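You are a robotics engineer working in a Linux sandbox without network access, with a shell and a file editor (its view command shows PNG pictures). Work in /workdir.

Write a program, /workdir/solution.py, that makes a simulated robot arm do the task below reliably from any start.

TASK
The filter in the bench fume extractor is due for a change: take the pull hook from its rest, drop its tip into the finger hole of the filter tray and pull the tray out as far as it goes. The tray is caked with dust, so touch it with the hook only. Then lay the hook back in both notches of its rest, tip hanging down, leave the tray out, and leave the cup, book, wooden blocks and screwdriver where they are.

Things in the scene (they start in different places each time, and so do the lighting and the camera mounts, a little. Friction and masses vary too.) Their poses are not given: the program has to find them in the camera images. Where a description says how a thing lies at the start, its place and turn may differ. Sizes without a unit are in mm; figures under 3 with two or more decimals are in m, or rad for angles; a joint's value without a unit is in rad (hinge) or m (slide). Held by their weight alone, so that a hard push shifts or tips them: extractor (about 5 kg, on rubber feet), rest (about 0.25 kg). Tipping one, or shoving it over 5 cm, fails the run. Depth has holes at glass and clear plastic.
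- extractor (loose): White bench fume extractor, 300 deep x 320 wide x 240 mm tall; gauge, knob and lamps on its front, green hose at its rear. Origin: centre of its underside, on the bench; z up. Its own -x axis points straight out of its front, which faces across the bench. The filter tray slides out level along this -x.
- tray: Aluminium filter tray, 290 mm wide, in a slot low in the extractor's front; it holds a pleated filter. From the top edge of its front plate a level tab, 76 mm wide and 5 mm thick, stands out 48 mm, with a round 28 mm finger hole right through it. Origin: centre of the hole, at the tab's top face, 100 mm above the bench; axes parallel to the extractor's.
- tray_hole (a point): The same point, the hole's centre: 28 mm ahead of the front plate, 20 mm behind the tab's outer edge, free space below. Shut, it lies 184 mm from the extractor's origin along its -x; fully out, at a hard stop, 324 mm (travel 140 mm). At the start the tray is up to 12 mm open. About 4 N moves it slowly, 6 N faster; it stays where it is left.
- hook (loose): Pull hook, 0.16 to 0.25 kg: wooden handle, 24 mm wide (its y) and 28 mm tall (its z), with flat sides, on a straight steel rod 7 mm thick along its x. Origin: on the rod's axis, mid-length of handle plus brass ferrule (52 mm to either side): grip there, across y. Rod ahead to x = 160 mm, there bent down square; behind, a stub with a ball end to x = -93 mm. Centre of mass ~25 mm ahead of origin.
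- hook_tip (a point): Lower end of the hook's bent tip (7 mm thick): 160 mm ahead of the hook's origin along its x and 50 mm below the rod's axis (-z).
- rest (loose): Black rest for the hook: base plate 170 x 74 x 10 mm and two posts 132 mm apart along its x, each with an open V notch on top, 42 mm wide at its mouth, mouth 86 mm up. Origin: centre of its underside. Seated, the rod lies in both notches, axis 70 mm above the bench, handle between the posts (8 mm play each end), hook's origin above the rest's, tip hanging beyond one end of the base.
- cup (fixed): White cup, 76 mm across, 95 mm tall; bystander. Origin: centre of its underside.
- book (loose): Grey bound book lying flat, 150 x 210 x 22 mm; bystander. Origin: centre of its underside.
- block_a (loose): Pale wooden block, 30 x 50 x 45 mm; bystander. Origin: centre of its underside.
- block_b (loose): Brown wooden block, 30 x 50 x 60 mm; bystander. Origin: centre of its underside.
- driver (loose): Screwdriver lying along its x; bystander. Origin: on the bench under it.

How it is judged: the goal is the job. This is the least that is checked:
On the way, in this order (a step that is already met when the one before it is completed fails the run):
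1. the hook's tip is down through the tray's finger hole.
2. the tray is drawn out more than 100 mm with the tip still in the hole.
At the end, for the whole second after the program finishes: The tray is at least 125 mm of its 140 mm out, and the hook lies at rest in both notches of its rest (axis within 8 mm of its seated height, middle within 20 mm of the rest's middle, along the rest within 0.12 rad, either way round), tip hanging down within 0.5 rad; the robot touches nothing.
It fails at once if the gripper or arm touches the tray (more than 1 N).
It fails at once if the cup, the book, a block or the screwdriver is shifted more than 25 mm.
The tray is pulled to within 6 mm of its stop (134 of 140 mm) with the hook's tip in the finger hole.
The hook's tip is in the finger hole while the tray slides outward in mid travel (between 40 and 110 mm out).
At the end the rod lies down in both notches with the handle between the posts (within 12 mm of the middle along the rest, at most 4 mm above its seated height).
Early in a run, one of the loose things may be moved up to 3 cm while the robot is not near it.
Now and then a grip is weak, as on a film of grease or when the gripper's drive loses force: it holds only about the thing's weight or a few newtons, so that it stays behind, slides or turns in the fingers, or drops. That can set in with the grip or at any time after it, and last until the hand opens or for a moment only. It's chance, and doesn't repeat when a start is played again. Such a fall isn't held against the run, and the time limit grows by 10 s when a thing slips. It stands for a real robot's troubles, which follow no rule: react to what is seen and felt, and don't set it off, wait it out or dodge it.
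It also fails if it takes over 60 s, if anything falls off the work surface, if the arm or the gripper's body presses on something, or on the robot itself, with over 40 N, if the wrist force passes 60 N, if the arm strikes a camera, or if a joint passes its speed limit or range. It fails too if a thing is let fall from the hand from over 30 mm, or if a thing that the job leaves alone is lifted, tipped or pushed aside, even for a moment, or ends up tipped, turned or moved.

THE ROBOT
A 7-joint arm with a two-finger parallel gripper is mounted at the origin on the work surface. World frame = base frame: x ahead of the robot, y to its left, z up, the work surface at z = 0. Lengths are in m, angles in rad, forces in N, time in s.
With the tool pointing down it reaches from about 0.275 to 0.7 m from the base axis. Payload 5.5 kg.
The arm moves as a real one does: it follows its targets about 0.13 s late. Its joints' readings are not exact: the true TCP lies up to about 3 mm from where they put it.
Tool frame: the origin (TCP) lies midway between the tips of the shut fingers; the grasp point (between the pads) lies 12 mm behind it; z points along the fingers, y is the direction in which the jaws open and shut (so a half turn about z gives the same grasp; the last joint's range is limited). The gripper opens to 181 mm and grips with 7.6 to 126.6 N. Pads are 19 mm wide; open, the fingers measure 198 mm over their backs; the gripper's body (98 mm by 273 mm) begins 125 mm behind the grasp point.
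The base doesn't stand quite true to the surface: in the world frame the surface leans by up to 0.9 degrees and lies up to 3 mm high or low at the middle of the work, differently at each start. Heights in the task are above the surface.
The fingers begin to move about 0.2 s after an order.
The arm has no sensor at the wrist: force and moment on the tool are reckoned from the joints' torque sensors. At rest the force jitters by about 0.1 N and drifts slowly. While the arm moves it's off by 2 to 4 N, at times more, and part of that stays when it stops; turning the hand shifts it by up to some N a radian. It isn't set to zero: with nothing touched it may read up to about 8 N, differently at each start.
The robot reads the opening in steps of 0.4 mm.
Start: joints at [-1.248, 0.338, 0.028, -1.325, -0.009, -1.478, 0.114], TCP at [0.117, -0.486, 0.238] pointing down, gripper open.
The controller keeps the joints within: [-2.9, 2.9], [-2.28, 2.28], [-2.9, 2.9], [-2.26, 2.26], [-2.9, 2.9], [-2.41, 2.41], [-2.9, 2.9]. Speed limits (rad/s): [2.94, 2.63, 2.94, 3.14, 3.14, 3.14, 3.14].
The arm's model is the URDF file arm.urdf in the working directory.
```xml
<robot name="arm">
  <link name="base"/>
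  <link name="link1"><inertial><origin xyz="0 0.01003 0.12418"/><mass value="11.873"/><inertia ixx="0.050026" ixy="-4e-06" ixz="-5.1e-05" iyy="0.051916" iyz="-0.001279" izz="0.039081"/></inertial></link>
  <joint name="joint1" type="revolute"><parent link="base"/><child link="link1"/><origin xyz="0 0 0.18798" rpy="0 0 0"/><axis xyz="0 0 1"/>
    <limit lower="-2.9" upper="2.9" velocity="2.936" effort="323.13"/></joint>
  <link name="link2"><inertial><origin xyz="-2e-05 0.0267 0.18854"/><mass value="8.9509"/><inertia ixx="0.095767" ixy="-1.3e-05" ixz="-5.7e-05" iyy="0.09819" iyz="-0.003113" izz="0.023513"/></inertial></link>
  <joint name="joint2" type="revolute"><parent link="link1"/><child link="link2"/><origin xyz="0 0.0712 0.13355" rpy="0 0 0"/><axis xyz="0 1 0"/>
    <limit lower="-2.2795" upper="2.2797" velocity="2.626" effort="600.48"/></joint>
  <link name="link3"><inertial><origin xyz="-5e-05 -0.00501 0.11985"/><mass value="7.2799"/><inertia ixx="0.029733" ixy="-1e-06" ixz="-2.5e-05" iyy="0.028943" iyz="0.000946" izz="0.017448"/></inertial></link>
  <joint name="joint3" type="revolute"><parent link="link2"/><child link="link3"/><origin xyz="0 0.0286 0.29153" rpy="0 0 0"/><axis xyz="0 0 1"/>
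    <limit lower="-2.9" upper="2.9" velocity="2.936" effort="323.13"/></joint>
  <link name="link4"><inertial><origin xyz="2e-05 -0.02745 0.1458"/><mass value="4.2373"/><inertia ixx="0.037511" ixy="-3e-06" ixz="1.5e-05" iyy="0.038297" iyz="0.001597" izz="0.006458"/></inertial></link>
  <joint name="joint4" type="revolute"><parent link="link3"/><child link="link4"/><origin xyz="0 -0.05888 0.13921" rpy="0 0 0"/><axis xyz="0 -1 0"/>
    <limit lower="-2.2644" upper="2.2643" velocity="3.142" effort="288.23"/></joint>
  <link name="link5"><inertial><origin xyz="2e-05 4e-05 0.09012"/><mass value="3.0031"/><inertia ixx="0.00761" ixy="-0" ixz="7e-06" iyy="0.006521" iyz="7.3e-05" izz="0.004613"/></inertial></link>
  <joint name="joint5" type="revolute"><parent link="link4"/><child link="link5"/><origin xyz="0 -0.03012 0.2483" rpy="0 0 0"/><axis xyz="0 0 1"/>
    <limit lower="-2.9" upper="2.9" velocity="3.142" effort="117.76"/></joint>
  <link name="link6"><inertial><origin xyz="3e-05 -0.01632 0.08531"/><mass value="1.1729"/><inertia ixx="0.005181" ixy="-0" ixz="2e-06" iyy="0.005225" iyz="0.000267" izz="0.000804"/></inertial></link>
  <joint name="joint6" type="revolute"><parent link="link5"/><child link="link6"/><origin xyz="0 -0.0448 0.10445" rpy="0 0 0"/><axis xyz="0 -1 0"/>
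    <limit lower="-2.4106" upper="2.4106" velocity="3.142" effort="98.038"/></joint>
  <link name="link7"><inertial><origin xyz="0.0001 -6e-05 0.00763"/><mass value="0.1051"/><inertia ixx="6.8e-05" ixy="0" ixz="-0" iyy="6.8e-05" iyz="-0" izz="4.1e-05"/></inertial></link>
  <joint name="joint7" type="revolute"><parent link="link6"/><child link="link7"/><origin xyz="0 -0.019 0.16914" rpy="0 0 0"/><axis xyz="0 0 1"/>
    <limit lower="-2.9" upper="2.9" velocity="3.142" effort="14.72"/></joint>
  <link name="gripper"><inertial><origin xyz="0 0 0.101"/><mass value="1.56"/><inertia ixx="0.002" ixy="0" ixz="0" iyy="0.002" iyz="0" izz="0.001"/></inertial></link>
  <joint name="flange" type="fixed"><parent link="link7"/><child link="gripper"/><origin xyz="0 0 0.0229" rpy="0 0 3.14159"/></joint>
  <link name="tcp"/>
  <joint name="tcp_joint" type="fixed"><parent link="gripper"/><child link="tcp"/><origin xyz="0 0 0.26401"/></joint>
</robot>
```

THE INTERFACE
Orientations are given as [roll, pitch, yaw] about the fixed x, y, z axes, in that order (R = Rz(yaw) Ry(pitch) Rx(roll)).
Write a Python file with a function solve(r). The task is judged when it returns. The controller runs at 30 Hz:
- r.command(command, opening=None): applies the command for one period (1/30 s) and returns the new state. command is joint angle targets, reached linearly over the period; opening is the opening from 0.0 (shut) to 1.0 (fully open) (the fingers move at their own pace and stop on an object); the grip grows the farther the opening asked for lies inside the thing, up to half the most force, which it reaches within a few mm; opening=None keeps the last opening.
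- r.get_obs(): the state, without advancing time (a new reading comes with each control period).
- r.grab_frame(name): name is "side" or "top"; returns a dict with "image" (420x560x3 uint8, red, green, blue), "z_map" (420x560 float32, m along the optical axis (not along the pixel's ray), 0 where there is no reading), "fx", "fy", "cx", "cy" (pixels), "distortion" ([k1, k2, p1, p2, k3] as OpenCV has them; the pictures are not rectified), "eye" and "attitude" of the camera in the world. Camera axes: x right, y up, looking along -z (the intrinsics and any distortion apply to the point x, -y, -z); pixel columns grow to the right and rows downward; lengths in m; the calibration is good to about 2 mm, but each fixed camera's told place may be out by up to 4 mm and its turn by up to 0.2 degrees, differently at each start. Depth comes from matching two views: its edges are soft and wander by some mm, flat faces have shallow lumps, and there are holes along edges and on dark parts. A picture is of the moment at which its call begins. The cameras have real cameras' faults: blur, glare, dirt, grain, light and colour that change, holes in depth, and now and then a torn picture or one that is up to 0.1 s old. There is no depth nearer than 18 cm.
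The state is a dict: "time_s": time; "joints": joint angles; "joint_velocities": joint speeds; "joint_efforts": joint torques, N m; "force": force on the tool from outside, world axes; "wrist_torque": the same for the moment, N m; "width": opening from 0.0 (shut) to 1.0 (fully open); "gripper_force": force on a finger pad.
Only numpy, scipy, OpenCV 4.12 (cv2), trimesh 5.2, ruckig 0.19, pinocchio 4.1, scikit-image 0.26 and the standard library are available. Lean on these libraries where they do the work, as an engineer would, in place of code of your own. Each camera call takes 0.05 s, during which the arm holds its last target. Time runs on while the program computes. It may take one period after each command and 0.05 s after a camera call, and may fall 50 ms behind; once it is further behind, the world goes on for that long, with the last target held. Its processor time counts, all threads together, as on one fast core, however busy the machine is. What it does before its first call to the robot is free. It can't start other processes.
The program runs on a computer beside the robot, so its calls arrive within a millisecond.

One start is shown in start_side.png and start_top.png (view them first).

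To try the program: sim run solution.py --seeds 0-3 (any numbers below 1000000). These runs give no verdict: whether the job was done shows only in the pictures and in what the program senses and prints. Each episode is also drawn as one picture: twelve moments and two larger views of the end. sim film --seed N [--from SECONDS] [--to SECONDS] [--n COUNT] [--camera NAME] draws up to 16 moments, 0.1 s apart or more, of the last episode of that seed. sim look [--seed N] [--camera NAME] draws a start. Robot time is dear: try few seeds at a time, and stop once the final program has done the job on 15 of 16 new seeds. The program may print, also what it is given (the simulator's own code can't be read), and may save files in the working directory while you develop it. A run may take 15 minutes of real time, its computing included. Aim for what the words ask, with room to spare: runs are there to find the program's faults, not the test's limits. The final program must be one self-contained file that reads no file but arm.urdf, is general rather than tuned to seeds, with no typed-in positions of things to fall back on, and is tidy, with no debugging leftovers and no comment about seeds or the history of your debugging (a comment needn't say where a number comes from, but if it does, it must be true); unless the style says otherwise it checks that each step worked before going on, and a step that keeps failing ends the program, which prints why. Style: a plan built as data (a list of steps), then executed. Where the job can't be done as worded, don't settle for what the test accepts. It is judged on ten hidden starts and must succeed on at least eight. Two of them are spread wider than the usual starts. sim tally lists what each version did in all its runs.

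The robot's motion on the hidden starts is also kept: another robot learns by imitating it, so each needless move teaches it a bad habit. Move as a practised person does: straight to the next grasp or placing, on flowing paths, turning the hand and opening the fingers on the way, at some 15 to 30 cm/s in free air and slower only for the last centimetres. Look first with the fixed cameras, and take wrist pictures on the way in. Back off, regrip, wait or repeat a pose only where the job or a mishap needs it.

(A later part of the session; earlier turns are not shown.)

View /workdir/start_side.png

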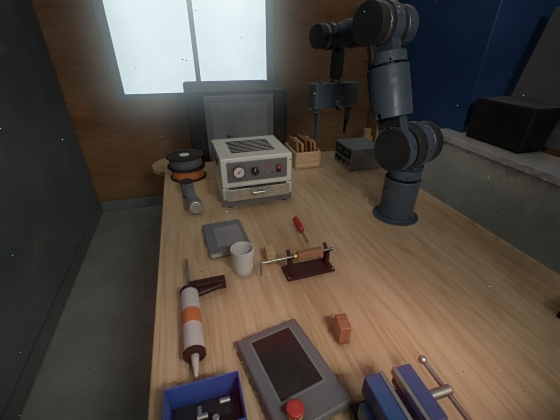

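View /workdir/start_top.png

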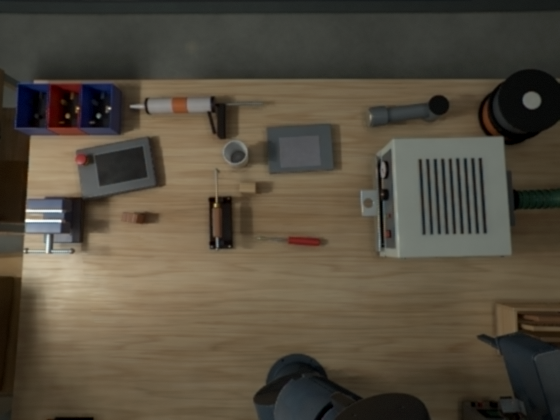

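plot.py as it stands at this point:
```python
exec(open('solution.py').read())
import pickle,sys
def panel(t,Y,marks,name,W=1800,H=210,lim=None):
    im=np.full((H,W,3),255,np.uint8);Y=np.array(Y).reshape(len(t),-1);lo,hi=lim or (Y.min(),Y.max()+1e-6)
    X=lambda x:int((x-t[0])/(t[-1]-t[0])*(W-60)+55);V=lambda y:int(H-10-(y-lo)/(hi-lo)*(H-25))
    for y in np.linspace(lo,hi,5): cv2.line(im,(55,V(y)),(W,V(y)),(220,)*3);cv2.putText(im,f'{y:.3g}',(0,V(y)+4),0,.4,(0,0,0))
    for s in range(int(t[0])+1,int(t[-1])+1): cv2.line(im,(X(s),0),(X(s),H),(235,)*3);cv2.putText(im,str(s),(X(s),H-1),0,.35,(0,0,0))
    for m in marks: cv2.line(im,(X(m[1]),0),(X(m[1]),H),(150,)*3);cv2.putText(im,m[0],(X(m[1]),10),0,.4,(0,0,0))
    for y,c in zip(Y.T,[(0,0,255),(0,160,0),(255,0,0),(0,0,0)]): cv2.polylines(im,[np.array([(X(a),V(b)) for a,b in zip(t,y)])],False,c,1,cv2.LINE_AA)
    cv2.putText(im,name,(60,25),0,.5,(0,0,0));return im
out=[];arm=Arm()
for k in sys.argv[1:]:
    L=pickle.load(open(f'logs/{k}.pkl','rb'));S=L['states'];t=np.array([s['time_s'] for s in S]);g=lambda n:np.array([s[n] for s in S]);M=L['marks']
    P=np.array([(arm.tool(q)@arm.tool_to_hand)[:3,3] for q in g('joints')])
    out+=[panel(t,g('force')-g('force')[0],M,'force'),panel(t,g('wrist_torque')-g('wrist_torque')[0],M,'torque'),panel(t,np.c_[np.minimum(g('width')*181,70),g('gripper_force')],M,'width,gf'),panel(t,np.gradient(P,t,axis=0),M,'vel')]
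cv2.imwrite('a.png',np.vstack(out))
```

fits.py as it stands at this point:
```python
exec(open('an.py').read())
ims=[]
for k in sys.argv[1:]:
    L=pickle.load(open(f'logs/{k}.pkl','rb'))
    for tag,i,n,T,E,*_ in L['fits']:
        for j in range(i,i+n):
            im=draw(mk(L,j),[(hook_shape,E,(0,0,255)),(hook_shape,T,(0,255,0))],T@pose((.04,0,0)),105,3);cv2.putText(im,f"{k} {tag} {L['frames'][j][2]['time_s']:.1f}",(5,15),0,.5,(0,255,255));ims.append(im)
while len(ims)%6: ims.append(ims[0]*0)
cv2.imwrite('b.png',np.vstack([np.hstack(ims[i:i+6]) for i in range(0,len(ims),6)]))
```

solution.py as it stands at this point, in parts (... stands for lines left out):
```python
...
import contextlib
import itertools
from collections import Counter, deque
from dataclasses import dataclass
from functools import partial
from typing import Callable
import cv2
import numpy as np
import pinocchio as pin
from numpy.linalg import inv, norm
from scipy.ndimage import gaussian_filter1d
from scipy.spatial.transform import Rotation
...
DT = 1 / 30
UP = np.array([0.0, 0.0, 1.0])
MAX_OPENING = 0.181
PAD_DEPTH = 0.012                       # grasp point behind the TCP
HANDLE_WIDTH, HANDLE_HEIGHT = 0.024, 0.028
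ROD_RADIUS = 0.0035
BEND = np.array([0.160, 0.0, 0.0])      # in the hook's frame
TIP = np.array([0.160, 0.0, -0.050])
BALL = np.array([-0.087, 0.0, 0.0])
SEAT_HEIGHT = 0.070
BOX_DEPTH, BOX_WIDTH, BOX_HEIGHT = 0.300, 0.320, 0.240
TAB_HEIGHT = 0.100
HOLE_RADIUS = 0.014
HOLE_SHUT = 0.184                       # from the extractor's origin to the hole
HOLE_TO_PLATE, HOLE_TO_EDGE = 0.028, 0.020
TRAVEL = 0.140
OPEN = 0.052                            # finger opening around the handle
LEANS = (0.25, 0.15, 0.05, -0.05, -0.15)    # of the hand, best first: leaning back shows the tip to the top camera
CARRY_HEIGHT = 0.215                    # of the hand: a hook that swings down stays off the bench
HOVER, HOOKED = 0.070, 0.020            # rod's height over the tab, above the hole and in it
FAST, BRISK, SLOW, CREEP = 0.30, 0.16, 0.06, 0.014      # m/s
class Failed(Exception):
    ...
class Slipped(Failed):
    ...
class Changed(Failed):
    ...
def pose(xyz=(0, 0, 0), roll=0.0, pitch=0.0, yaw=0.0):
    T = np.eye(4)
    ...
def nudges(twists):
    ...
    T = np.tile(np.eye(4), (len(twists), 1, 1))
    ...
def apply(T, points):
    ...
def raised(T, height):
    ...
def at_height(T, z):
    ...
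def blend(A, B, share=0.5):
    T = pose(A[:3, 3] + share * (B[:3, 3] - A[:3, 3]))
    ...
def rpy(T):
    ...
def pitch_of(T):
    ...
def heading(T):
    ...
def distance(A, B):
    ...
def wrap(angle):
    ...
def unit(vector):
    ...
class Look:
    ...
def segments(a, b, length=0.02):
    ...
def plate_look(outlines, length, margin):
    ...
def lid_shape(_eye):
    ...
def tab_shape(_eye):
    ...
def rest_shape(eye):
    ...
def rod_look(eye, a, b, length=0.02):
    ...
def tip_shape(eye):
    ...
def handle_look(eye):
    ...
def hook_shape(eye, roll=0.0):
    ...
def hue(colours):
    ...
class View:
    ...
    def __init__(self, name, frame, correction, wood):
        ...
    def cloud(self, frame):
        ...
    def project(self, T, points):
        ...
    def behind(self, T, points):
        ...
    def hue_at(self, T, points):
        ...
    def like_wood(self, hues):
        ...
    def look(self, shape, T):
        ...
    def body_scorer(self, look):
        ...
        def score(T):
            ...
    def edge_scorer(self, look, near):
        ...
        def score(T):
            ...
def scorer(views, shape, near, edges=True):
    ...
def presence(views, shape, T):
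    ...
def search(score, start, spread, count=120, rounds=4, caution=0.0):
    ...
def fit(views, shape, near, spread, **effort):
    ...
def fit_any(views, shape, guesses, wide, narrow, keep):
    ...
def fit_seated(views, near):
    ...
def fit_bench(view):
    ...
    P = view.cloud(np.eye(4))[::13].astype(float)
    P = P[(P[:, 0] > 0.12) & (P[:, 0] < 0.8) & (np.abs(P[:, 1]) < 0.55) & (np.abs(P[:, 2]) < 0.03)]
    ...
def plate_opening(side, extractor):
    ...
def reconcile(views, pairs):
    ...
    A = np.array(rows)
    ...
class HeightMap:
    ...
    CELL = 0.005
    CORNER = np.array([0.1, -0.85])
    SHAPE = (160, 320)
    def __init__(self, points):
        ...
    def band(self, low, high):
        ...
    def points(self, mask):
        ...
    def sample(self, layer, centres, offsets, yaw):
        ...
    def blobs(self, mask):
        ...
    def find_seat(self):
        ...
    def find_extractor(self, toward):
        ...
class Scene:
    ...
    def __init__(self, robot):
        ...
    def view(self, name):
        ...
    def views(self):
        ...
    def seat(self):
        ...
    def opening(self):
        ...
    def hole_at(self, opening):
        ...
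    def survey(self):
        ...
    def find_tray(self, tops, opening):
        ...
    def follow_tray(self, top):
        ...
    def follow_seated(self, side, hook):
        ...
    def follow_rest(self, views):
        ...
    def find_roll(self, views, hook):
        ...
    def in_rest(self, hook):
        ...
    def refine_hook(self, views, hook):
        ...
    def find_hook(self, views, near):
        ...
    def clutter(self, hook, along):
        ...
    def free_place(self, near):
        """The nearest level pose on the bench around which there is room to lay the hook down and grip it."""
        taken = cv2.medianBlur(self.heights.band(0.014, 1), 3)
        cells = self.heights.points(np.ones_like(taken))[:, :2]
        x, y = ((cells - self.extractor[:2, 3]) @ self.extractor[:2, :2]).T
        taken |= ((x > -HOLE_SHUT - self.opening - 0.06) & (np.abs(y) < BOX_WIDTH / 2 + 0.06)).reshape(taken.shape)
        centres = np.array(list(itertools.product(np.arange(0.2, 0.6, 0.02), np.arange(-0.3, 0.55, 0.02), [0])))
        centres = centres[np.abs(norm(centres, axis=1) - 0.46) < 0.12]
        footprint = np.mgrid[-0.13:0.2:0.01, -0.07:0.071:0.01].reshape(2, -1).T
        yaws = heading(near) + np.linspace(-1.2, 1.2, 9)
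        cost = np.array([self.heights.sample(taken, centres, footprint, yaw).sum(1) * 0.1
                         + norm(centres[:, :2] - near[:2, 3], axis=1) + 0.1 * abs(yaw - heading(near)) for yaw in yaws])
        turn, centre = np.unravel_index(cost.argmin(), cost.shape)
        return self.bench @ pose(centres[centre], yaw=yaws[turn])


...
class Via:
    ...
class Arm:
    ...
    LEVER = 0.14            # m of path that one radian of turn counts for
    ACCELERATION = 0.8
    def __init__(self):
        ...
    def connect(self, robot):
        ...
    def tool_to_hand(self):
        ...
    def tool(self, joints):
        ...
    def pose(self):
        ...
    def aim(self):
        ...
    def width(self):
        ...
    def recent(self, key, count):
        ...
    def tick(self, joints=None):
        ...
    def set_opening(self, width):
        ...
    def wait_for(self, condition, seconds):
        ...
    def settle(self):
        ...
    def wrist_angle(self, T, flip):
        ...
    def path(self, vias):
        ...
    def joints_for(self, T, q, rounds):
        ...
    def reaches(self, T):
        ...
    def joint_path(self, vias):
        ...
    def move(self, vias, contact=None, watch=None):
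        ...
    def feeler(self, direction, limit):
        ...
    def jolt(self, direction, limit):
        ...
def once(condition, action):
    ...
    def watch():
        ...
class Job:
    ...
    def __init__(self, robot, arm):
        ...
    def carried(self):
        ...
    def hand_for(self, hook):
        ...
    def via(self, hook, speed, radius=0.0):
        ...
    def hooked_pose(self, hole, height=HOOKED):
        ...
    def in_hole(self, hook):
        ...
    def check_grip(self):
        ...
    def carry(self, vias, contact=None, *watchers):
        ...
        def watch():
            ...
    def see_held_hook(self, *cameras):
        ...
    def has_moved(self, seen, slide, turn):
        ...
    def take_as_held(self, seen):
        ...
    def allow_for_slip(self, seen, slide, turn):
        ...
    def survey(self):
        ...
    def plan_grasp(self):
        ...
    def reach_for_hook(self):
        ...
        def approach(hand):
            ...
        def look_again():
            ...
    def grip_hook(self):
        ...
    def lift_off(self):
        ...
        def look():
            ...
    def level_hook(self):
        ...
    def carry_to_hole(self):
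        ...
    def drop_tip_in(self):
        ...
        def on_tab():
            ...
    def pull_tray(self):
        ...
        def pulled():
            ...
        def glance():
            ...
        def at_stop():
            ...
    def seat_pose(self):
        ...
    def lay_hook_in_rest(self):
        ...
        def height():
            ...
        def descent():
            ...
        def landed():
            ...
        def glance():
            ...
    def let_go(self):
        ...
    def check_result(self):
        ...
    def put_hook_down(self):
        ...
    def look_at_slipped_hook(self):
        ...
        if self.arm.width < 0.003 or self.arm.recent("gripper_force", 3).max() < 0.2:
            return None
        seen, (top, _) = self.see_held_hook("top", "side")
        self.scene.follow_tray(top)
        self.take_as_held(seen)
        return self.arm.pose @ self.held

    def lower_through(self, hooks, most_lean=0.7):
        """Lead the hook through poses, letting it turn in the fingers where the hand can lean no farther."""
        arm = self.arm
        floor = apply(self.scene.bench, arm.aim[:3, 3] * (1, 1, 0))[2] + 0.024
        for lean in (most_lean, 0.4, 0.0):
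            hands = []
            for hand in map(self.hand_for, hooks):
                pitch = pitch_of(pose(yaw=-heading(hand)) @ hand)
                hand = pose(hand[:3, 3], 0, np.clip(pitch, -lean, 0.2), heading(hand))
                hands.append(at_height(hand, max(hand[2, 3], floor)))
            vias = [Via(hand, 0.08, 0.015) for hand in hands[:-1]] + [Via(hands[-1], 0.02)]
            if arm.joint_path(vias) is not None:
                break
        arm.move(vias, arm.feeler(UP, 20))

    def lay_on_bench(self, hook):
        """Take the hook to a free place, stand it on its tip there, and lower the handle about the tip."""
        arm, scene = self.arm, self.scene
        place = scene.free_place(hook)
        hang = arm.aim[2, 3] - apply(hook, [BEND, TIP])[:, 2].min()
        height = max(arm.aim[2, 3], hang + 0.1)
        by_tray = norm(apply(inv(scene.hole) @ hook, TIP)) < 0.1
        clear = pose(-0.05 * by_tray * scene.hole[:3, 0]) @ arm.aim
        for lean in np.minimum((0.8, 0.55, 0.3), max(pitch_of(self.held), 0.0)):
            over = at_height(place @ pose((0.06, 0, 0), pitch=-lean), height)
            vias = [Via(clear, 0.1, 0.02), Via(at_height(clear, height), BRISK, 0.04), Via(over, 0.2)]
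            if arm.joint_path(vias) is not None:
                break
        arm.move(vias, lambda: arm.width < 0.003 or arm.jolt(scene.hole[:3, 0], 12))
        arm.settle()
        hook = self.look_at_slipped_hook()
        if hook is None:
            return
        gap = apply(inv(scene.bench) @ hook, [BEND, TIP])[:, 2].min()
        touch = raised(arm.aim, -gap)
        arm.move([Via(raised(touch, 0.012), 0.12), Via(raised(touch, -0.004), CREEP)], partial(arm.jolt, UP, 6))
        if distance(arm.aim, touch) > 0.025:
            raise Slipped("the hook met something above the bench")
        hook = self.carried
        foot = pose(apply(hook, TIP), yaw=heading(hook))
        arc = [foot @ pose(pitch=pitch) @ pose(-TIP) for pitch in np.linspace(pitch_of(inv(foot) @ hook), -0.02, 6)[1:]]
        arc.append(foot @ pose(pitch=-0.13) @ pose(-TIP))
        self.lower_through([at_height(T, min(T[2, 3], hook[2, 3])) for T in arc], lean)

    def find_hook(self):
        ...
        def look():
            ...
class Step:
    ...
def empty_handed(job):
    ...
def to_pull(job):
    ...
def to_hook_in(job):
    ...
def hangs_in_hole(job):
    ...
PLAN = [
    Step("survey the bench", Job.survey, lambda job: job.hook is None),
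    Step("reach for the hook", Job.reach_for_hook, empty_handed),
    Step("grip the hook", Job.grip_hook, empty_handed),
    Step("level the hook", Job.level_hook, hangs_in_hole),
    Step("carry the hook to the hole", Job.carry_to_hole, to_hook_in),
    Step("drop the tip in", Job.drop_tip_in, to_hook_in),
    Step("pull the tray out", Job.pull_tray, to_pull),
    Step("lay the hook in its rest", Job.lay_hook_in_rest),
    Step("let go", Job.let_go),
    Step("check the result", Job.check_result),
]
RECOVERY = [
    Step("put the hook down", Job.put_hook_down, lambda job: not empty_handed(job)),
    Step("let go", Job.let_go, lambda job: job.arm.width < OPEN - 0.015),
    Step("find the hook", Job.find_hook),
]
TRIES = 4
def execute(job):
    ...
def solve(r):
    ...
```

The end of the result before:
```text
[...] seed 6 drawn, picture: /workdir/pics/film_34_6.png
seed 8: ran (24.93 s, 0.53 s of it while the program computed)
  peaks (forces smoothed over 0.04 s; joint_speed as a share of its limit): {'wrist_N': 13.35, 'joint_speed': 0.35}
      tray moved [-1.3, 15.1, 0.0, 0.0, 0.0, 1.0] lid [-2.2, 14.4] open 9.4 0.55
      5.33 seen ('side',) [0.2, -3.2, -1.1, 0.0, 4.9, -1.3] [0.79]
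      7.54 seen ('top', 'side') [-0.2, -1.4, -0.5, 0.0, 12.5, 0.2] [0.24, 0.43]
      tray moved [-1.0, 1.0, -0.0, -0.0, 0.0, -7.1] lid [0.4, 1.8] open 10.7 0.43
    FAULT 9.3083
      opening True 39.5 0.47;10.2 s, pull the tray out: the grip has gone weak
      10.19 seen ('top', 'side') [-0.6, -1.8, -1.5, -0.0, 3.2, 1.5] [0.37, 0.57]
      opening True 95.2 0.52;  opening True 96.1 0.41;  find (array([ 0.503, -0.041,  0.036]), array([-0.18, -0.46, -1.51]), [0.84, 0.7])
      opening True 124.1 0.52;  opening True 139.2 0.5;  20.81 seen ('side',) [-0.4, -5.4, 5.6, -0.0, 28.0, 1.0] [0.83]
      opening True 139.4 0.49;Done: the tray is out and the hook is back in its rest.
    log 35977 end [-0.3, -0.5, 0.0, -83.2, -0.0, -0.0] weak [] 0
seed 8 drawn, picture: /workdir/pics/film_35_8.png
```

```bash
cd /workdir; python3 plot.py 38967 35977; python3 fits.py 38967 35977; sim film --seed 8 --from 10 --to 19.5 --n 16
```

View /workdir/a.png

View /workdir/b.png

```text
picture: /workdir/pics/part_3_8.png
```

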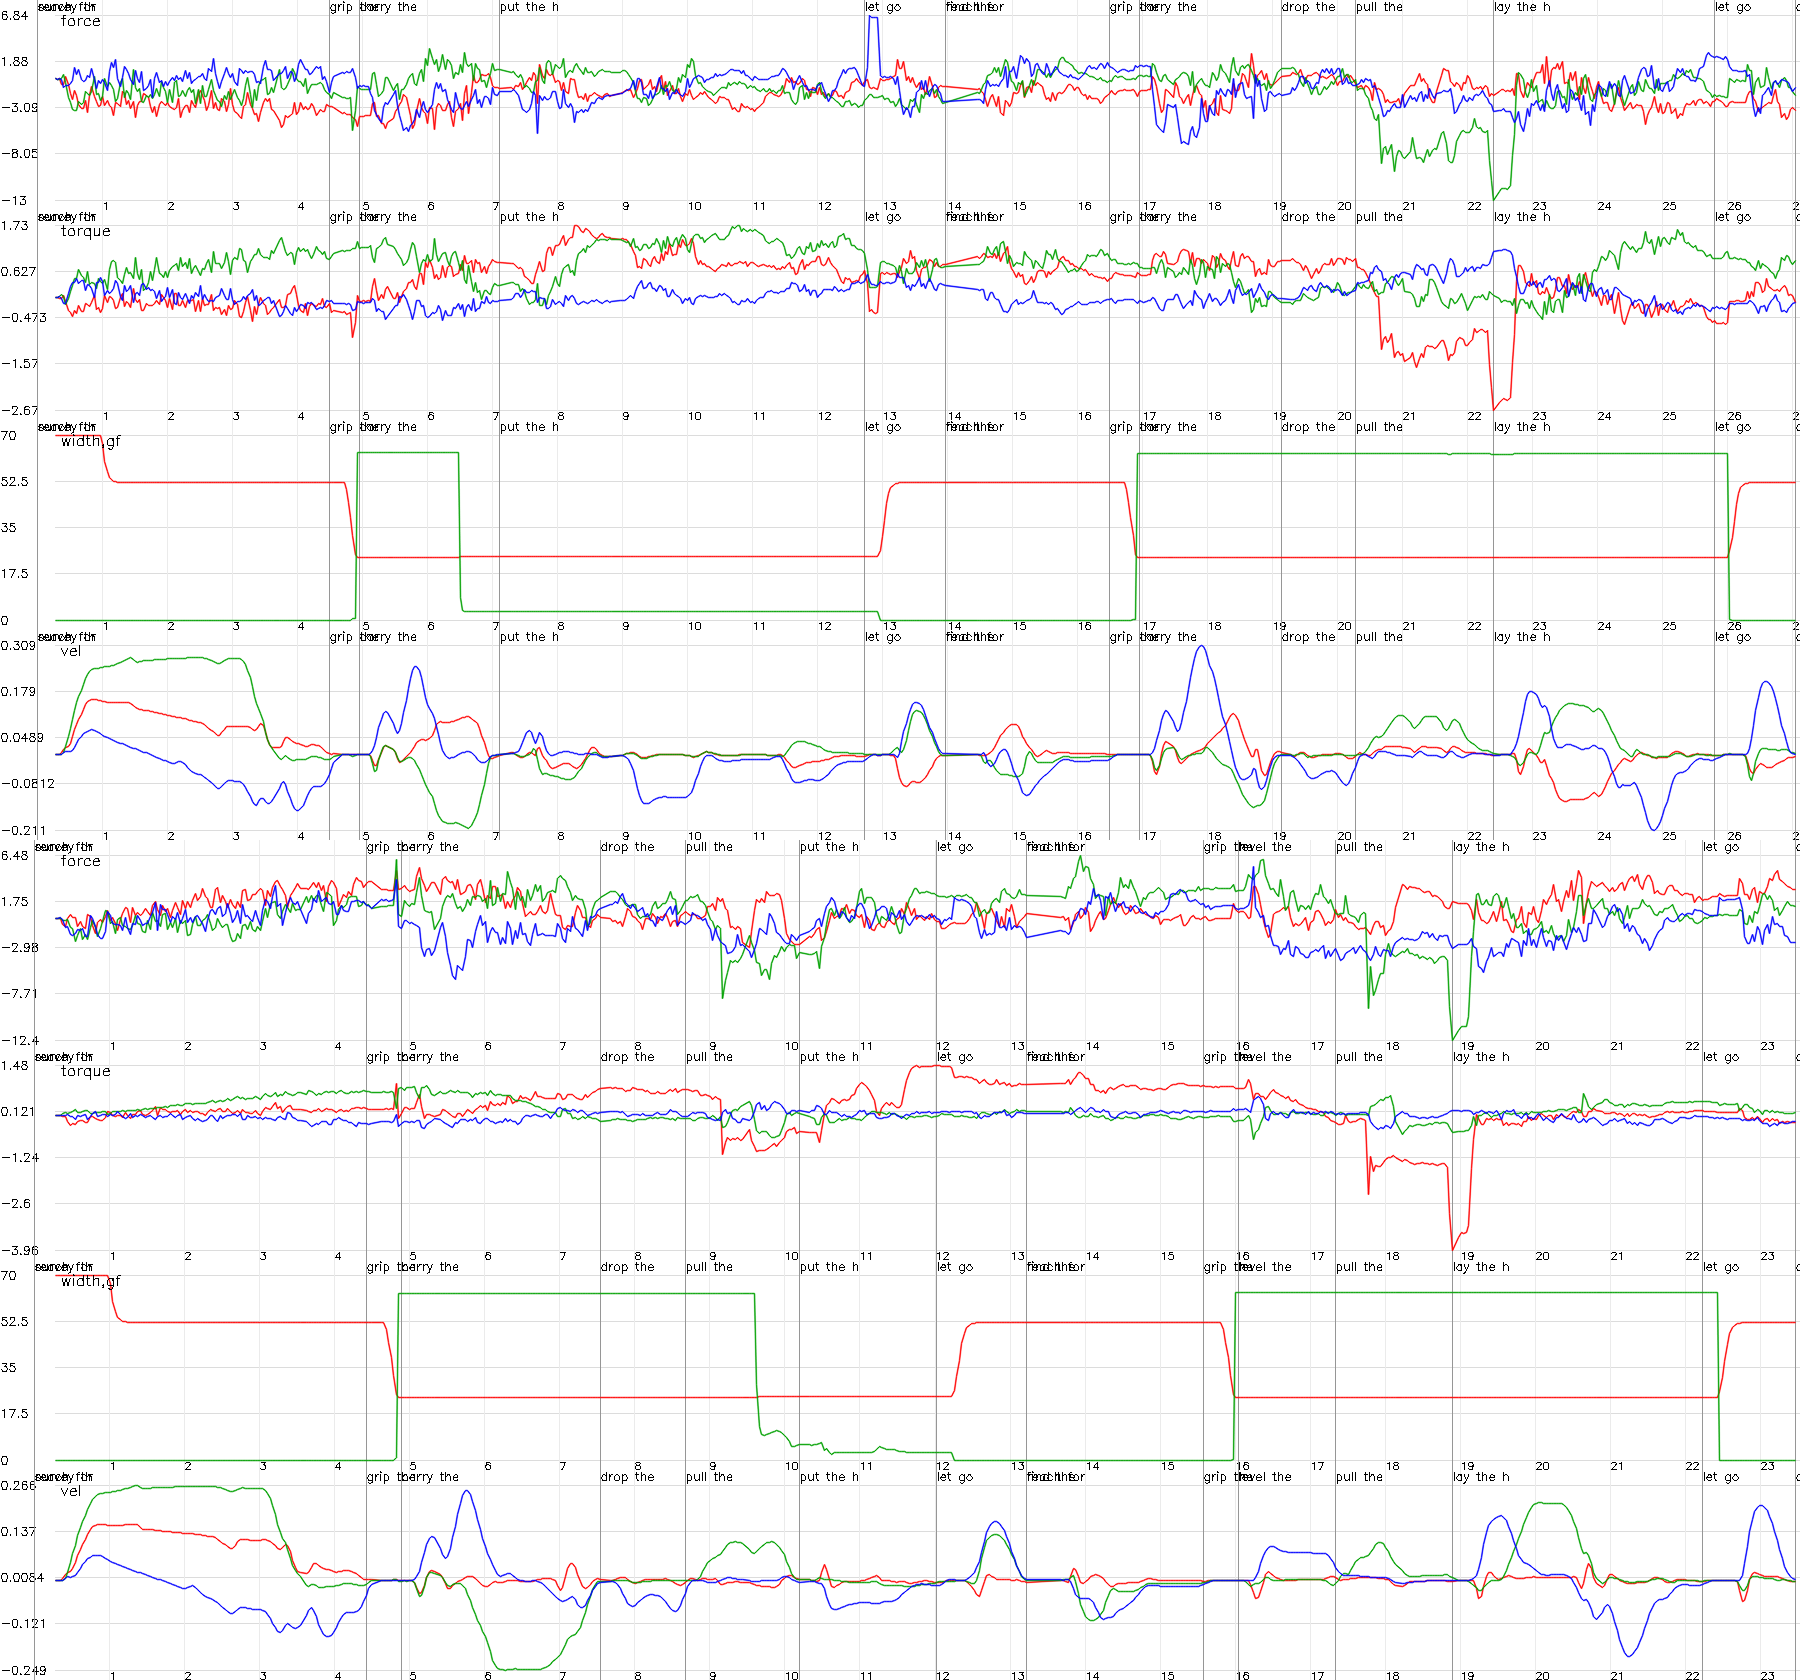

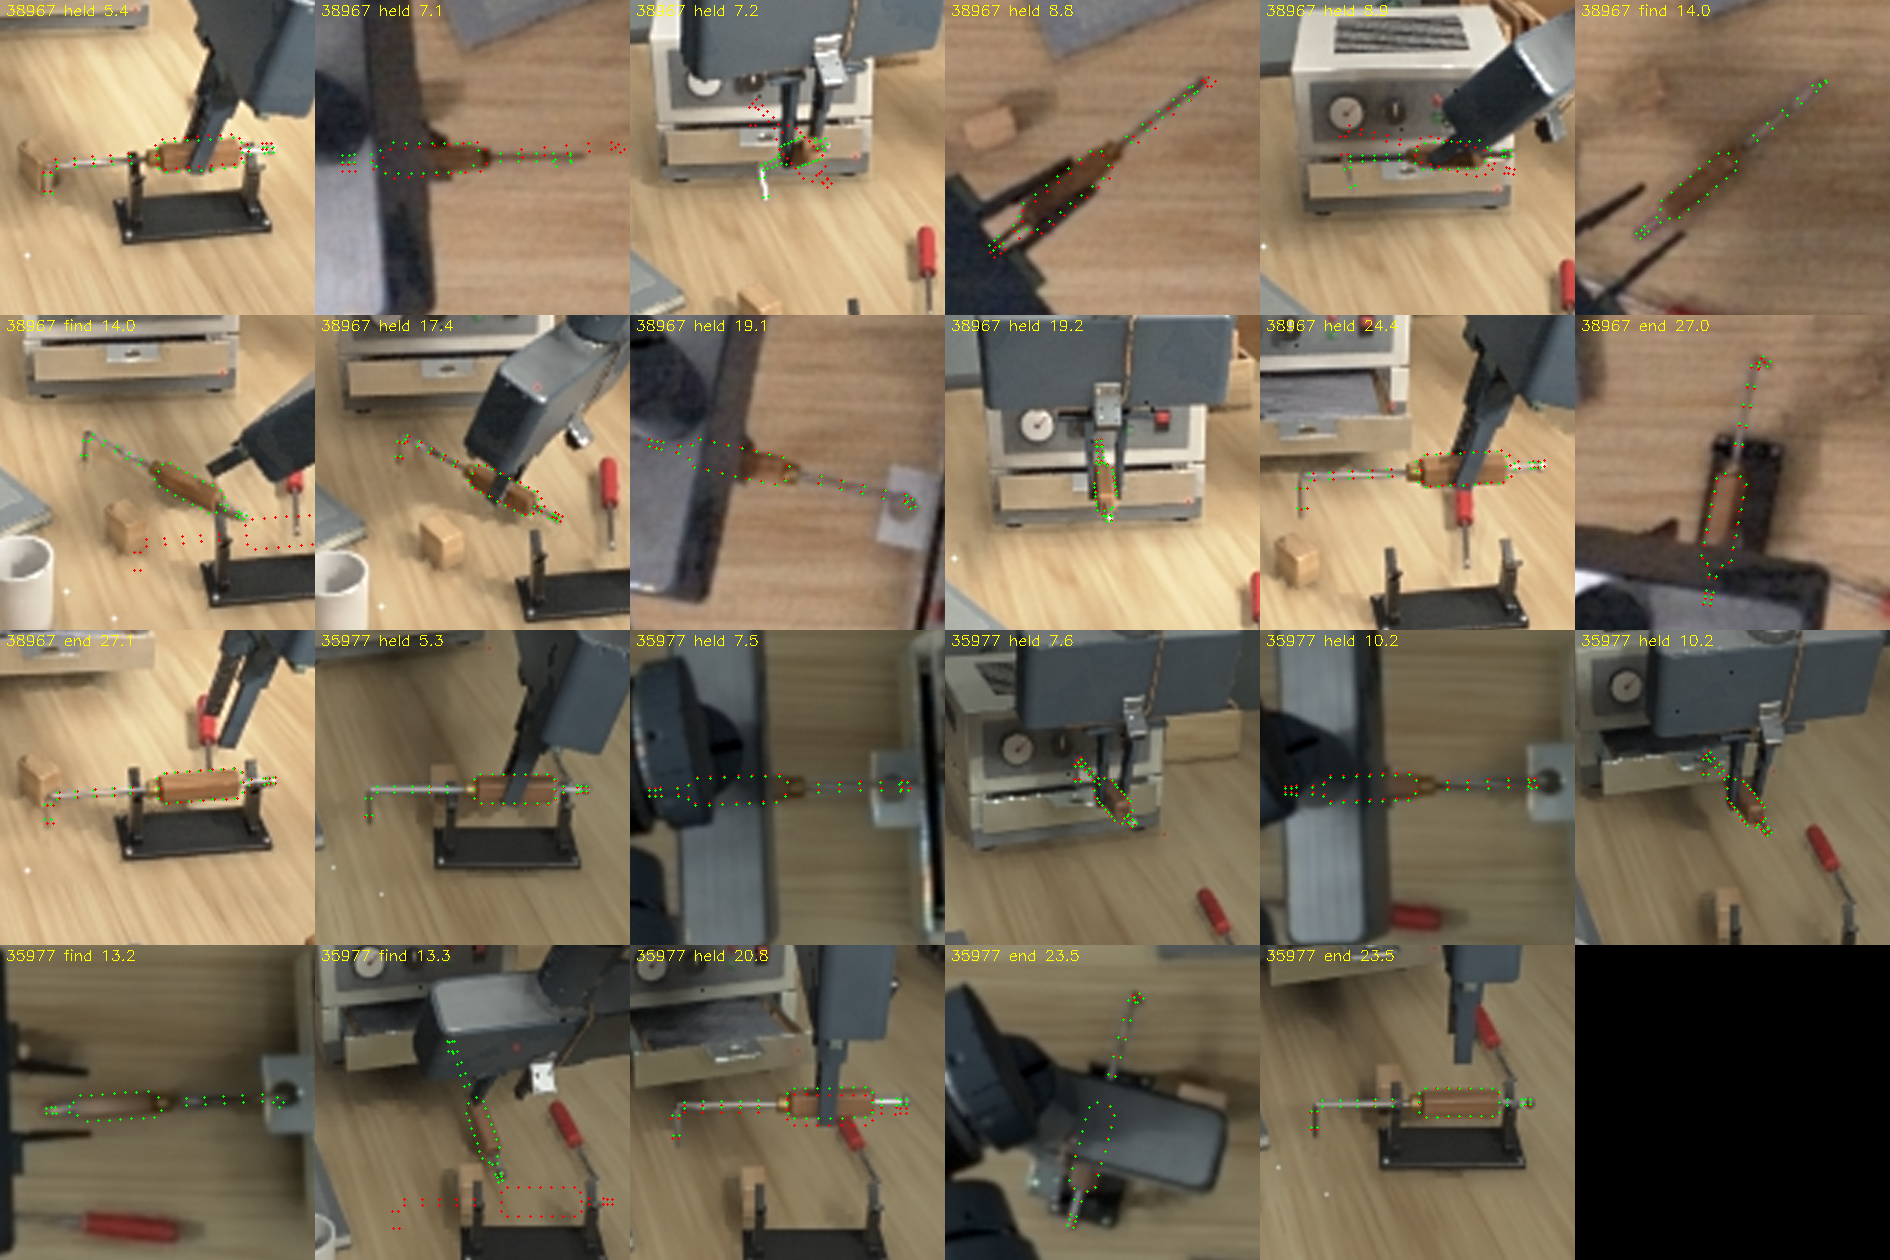

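```bash
cd /workdir; cat > e7.py <<'E'
exec(open('ed.py').read())
rep("most_lean=0.7","most_lean=0.5")
rep("for lean in (most_lean, 0.4, 0.0):","for lean in (most_lean, most_lean / 2, 0.0):")
rep("np.minimum((0.8, 0.55, 0.3), max(","np.minimum((0.5, 0.25, 0.0), max(")
rep("np.mgrid[-0.13:0.2:0.01,","np.mgrid[-0.16:0.2:0.01,")
save()
E
python3 e7.py; cat solution.py harness.py > dev.py; rm fault.txt; sim run dev.py --seeds 100-111 | grep -v -e drawn -e printed | sed 's/peaks (forces.*limit)//'
```

```text
seed 100: ran (18.8 s, 0.17 s of it while the program computed)
  : {'wrist_N': 11.08, 'joint_speed': 0.31}
      tray moved [-22.2, 6.2, 0.0, 0.0, -0.0, 3.2] lid [-20.5, 7.3] open 9.6 0.6
      5.82 seen ('side',) [-1.3, -2.5, -1.2, 0.0, 3.2, -1.4] [0.73]
      8.70 seen ('top', 'side') [1.1, 2.2, -1.4, 0.0, -5.5, 2.7] [0.19, 0.56]
      tray moved [0.8, -1.7, 0.0, 0.0, -0.0, -0.1] lid [0.0, -0.2] open 8.8 0.53
      opening True 39.0 0.61;  opening True 88.3 0.59;  opening True 138.2 0.54;  14.72 seen ('side',) [0.1, -1.9, -1.1, 0.0, 1.2, -0.1] [0.8]
      opening True 136.7 0.58;Done: the tray is out and the hook is back in its rest.
    log 55245 end [-1.1, -0.6, -0.0, -0.0, -0.0, -0.0] weak [] 0
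seed 101: ran (17.61 s, 0.21 s of it while the program computed)
  : {'wrist_N': 11.44, 'joint_speed': 0.42}
      tray moved [0.1, -24.1, -0.0, 0.0, -0.0, -1.0] lid [-1.2, -24.6] open 11.8 0.52
      5.40 seen ('side',) [-0.7, -1.7, -2.4, 0.0, 2.1, -0.9] [0.84]
      7.88 seen ('top', 'side') [0.4, 0.3, -2.2, 0.0, 8.4, 3.2] [0.3, 0.55]
      tray moved [5.9, -1.9, 0.0, 0.0, -0.0, 0.9] lid [0.3, 0.9] open 6.2 0.44
      opening True 42.8 0.6;  opening True 96.1 0.52;  opening True 138.4 0.57;  13.47 seen ('side',) [-0.5, -1.0, -1.0, -0.0, 3.5, -0.8] [0.78]
      opening True 141.2 0.56;Done: the tray is out and the hook is back in its rest.
    log 32644 end [-0.3, 0.1, -0.0, -0.0, 0.0, -0.0] weak [] 0
seed 102: ran (17.42 s, 0.26 s of it while the program computed)
  : {'wrist_N': 11.82, 'joint_speed': 0.54}
      tray moved [5.8, -21.3, 0.0, -0.0, 0.0, -6.2] lid [5.5, -22.8] open 7.6 0.6
      5.57 seen ('side',) [-2.9, -0.3, -1.5, 0.0, -6.7, -1.5] [0.74]
      7.88 seen ('top', 'side') [-2.8, 3.0, -3.0, 0.0, -5.5, 0.8] [0.21, 0.65]
      tray moved [-0.0, 0.4, -0.0, 0.0, 0.0, 1.7] lid [-0.1, 1.1] open 7.5 0.51
      opening True 42.2 0.55;  opening True 86.2 0.53;  opening True 137.5 0.6;  13.32 seen ('side',) [-1.2, -0.0, -1.7, -0.0, -3.3, 0.7] [0.82]
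      opening True 137.3 0.56;Done: the tray is out and the hook is back in its rest.
    log 58495 end [-0.5, -0.1, -0.0, -0.0, 0.0, -0.0] weak [] 0
seed 103: ran (17.51 s, 0.14 s of it while the program computed)
  : {'wrist_N': 10.8, 'joint_speed': 0.34}
      tray moved [12.1, -12.6, -0.0, -0.0, 0.0, -4.1] lid [11.3, -12.2] open 7.6 0.59
      5.66 seen ('side',) [-1.3, 3.0, -4.0, -0.0, 25.7, 0.1] [0.86]
      8.07 seen ('top', 'side') [-3.1, 0.3, -3.0, -0.0, 1.2, -1.3] [0.16, 0.63]
      tray moved [5.5, 0.3, -0.0, 0.0, -0.0, 1.8] lid [0.1, -0.4] open 2.2 0.49
      opening True 45.4 0.5;  opening True 94.8 0.45;  opening True 139.8 0.5;  13.46 seen ('side',) [-1.0, 2.0, -3.4, 0.0, 3.1, -1.0] [0.86]
      opening True 139.9 0.47;Done: the tray is out and the hook is back in its rest.
    log 29637 end [-0.1, -0.0, -0.0, 0.0, -0.0, 0.0] weak [] 0
seed 104: ran (18.11 s, 0.31 s of it while the program computed)
  : {'wrist_N': 12.07, 'joint_speed': 0.42}
      tray moved [17.5, -17.9, 0.0, 0.0, -0.0, -5.3] lid [17.5, -18.3] open 3.7 0.56
      5.64 seen ('side',) [-1.5, 1.9, -3.6, -0.0, -7.6, -2.0] [0.73]
      8.03 seen ('top', 'side') [-2.1, -3.2, -2.1, -0.0, 9.5, -0.4] [0.1, 0.69]
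      tray moved [0.4, -0.2, 0.0, -0.0, 0.0, -0.5] lid [-0.8, -0.2] open 2.5 0.54
      opening True 35.1 0.57;  opening True 79.1 0.57;  opening True 136.7 0.53;  13.99 seen ('side',) [1.5, 1.7, -3.3, -0.0, -9.9, 0.2] [0.79]
      opening True 138.1 0.55;Done: the tray is out and the hook is back in its rest.
    log 38445 end [-0.1, 0.5, 0.0, 100.0, -0.0, -0.0] weak [] 0
seed 105: ran (18.17 s, 0.2 s of it while the program computed)
  : {'wrist_N': 11.26, 'joint_speed': 0.36}
      tray moved [-23.8, 11.1, -0.0, 0.0, 0.0, 0.3] lid [-22.4, 9.6] open 6.0 0.56
      5.93 seen ('side',) [-0.1, 2.1, -2.8, 0.0, -2.2, -0.9] [0.78]
      8.45 seen ('top', 'side') [-2.7, 0.6, -2.8, -0.0, 3.1, -2.9] [0.49, 0.6]
      tray moved [5.3, -2.1, -0.0, -0.0, -0.0, -6.3] lid [-0.7, -1.0] open 0.0 0.53
      opening True 37.3 0.57;  opening True 87.8 0.56;  opening True 138.7 0.59;  14.07 seen ('side',) [0.2, 1.6, -2.7, 0.0, 0.2, -0.1] [0.79]
      opening True 141.3 0.55;Done: the tray is out and the hook is back in its rest.
    log 43202 end [1.0, 0.5, 0.0, -83.2, 0.0, -0.0] weak [] 0
seed 106: ran (17.37 s, 0.13 s of it while the program computed)
  : {'wrist_N': 12.39, 'joint_speed': 0.36}
      tray moved [8.8, 23.5, -0.0, -0.0, 0.0, -2.9] lid [6.7, 25.5] open 6.0 0.55
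      5.52 seen ('side',) [1.6, -0.4, -3.9, -0.0, -1.7, -1.3] [0.83]
      7.87 seen ('top', 'side') [-0.5, 0.7, -2.2, 0.0, 9.1, 0.5] [0.33, 0.58]
      tray moved [3.2, 0.0, 0.0, -0.0, -0.0, 3.8] lid [0.4, -0.1] open 3.1 0.45
      opening True 40.5 0.54;  opening True 84.7 0.6;  opening True 138.7 0.54;  13.32 seen ('side',) [0.3, -0.7, -1.2, 0.0, -9.2, -0.7] [0.81]
      opening True 138.5 0.52;Done: the tray is out and the hook is back in its rest.
    log 35094 end [1.3, -0.3, 0.0, -83.2, 0.0, -0.0] weak [] 0
seed 107: ran (17.97 s, 0.14 s of it while the program computed)
  : {'wrist_N': 11.37, 'joint_speed': 0.36}
      tray moved [23.0, -12.6, 0.0, 0.0, 0.0, 2.3] lid [24.5, -12.3] open 5.2 0.61
      5.59 seen ('side',) [-0.8, -1.4, -0.6, 0.0, -0.1, -1.2] [0.8]
      8.18 seen ('top', 'side') [2.4, 1.3, -0.3, 0.0, 5.7, 3.9] [0.33, 0.53]
      tray moved [-0.5, -1.4, -0.0, 0.0, 0.0, -2.3] lid [-0.2, -0.0] open 5.4 0.5
      opening True 34.7 0.54;  opening True 78.7 0.51;  opening True 137.9 0.51;  13.89 seen ('side',) [-0.0, -2.1, -0.9, 0.0, 13.2, -0.7] [0.78]
      opening True 138.1 0.56;Done: the tray is out and the hook is back in its rest.
    log 46934 end [0.3, -0.8, -0.0, 200.0, 0.0, 0.0] weak [] 0
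seed 108: ran (17.07 s, 0.17 s of it while the program computed)
  : {'wrist_N': 10.33, 'joint_speed': 0.58}
      tray moved [12.0, -20.7, 0.0, -0.0, 0.0, -1.7] lid [12.3, -20.7] open 10.4 0.54
      5.47 seen ('side',) [-0.3, -0.3, -2.7, -0.0, 0.4, -1.6] [0.8]
      7.68 seen ('top', 'side') [-1.5, 1.1, -2.8, -0.0, 2.9, 2.6] [0.44, 0.56]
      tray moved [0.0, 0.2, 0.0, 0.0, 0.0, -0.1] lid [-0.4, -0.2] open 9.9 0.46
      opening True 42.2 0.56;  opening True 91.7 0.52;  opening True 140.1 0.5;  13.00 seen ('side',) [0.6, -0.4, -2.1, -0.0, -2.2, -0.1] [0.83]
      opening True 140.0 0.52;Done: the tray is out and the hook is back in its rest.
    log 30539 end [0.2, 0.2, 0.0, -0.0, 0.0, 0.0] weak [] 0
seed 109: ran (17.88 s, 0.22 s of it while the program computed)
  : {'wrist_N': 11.06, 'joint_speed': 0.4}
      tray moved [6.6, -12.0, 0.0, -0.0, 0.0, -3.0] lid [8.2, -13.7] open 8.5 0.55
      5.58 seen ('side',) [-2.0, -0.4, -1.1, -0.0, 17.0, -0.6] [0.81]
      8.03 seen ('top', 'side') [-1.8, 1.6, -2.7, 0.0, 7.9, 1.8] [0.46, 0.64]
      tray moved [0.2, -1.3, -0.0, -0.0, 0.0, 5.6] lid [-0.5, -0.6] open 7.8 0.49
      opening True 36.4 0.54;  opening True 88.2 0.57;  opening True 137.7 0.56;  13.74 seen ('side',) [-1.8, 0.3, -1.4, 0.0, 7.4, -1.7] [0.7]
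      opening True 140.1 0.5;Done: the tray is out and the hook is back in its rest.
    log 31389 end [0.2, -0.5, 0.0, -0.0, -0.0, 0.0] weak [] 0
seed 110: ran (18.41 s, 0.17 s of it while the program computed)
  : {'wrist_N': 12.34, 'joint_speed': 0.36}
      tray moved [20.5, 12.8, -0.0, 0.0, 0.0, -6.3] lid [20.2, 15.3] open 3.0 0.53
      5.62 seen ('side',) [-1.3, -1.9, -0.8, -0.0, 0.9, -1.4] [0.8]
      8.41 seen ('top', 'side') [-0.1, 0.0, -4.3, 0.0, 3.7, 0.3] [0.25, 0.63]
      tray moved [0.1, 0.7, 0.0, 0.0, 0.0, -3.0] lid [0.0, -0.0] open 2.8 0.4
      opening True 35.7 0.49;  opening True 81.0 0.55;  opening True 139.9 0.5;  14.36 seen ('side',) [0.3, -1.8, -0.6, 0.0, -1.7, -0.2] [0.82]
      opening True 139.9 0.59;Done: the tray is out and the hook is back in its rest.
    log 22399 end [-0.1, 0.0, 0.0, -0.0, 0.0, 0.0] weak [] 0
seed 111: ran (17.73 s, 0.2 s of it while the program computed)
  : {'wrist_N': 12.02, 'joint_speed': 0.38}
      tray moved [-12.5, -28.2, -0.0, -0.0, 0.0, 0.5] lid [-12.2, -27.4] open 9.5 0.49
      5.77 seen ('side',) [-0.2, -1.1, -2.5, -0.0, 8.1, 0.4] [0.82]
      8.28 seen ('top', 'side') [0.7, 2.3, -3.7, -0.0, -3.1, -0.7] [0.42, 0.5]
      tray moved [0.0, 0.5, 0.0, 0.0, -0.0, -5.0] lid [-0.4, 0.6] open 9.1 0.4
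      opening True 45.8 0.47;  opening True 94.6 0.53;  opening True 140.9 0.5;  13.63 seen ('side',) [-0.5, -0.1, -2.2, -0.0, 3.1, -1.1] [0.77]
      opening True 140.1 0.53;Done: the tray is out and the hook is back in its rest.
    log 44693 end [1.6, 0.0, 0.0, -0.0, -0.0, -0.0] weak [] 0
12 run
```

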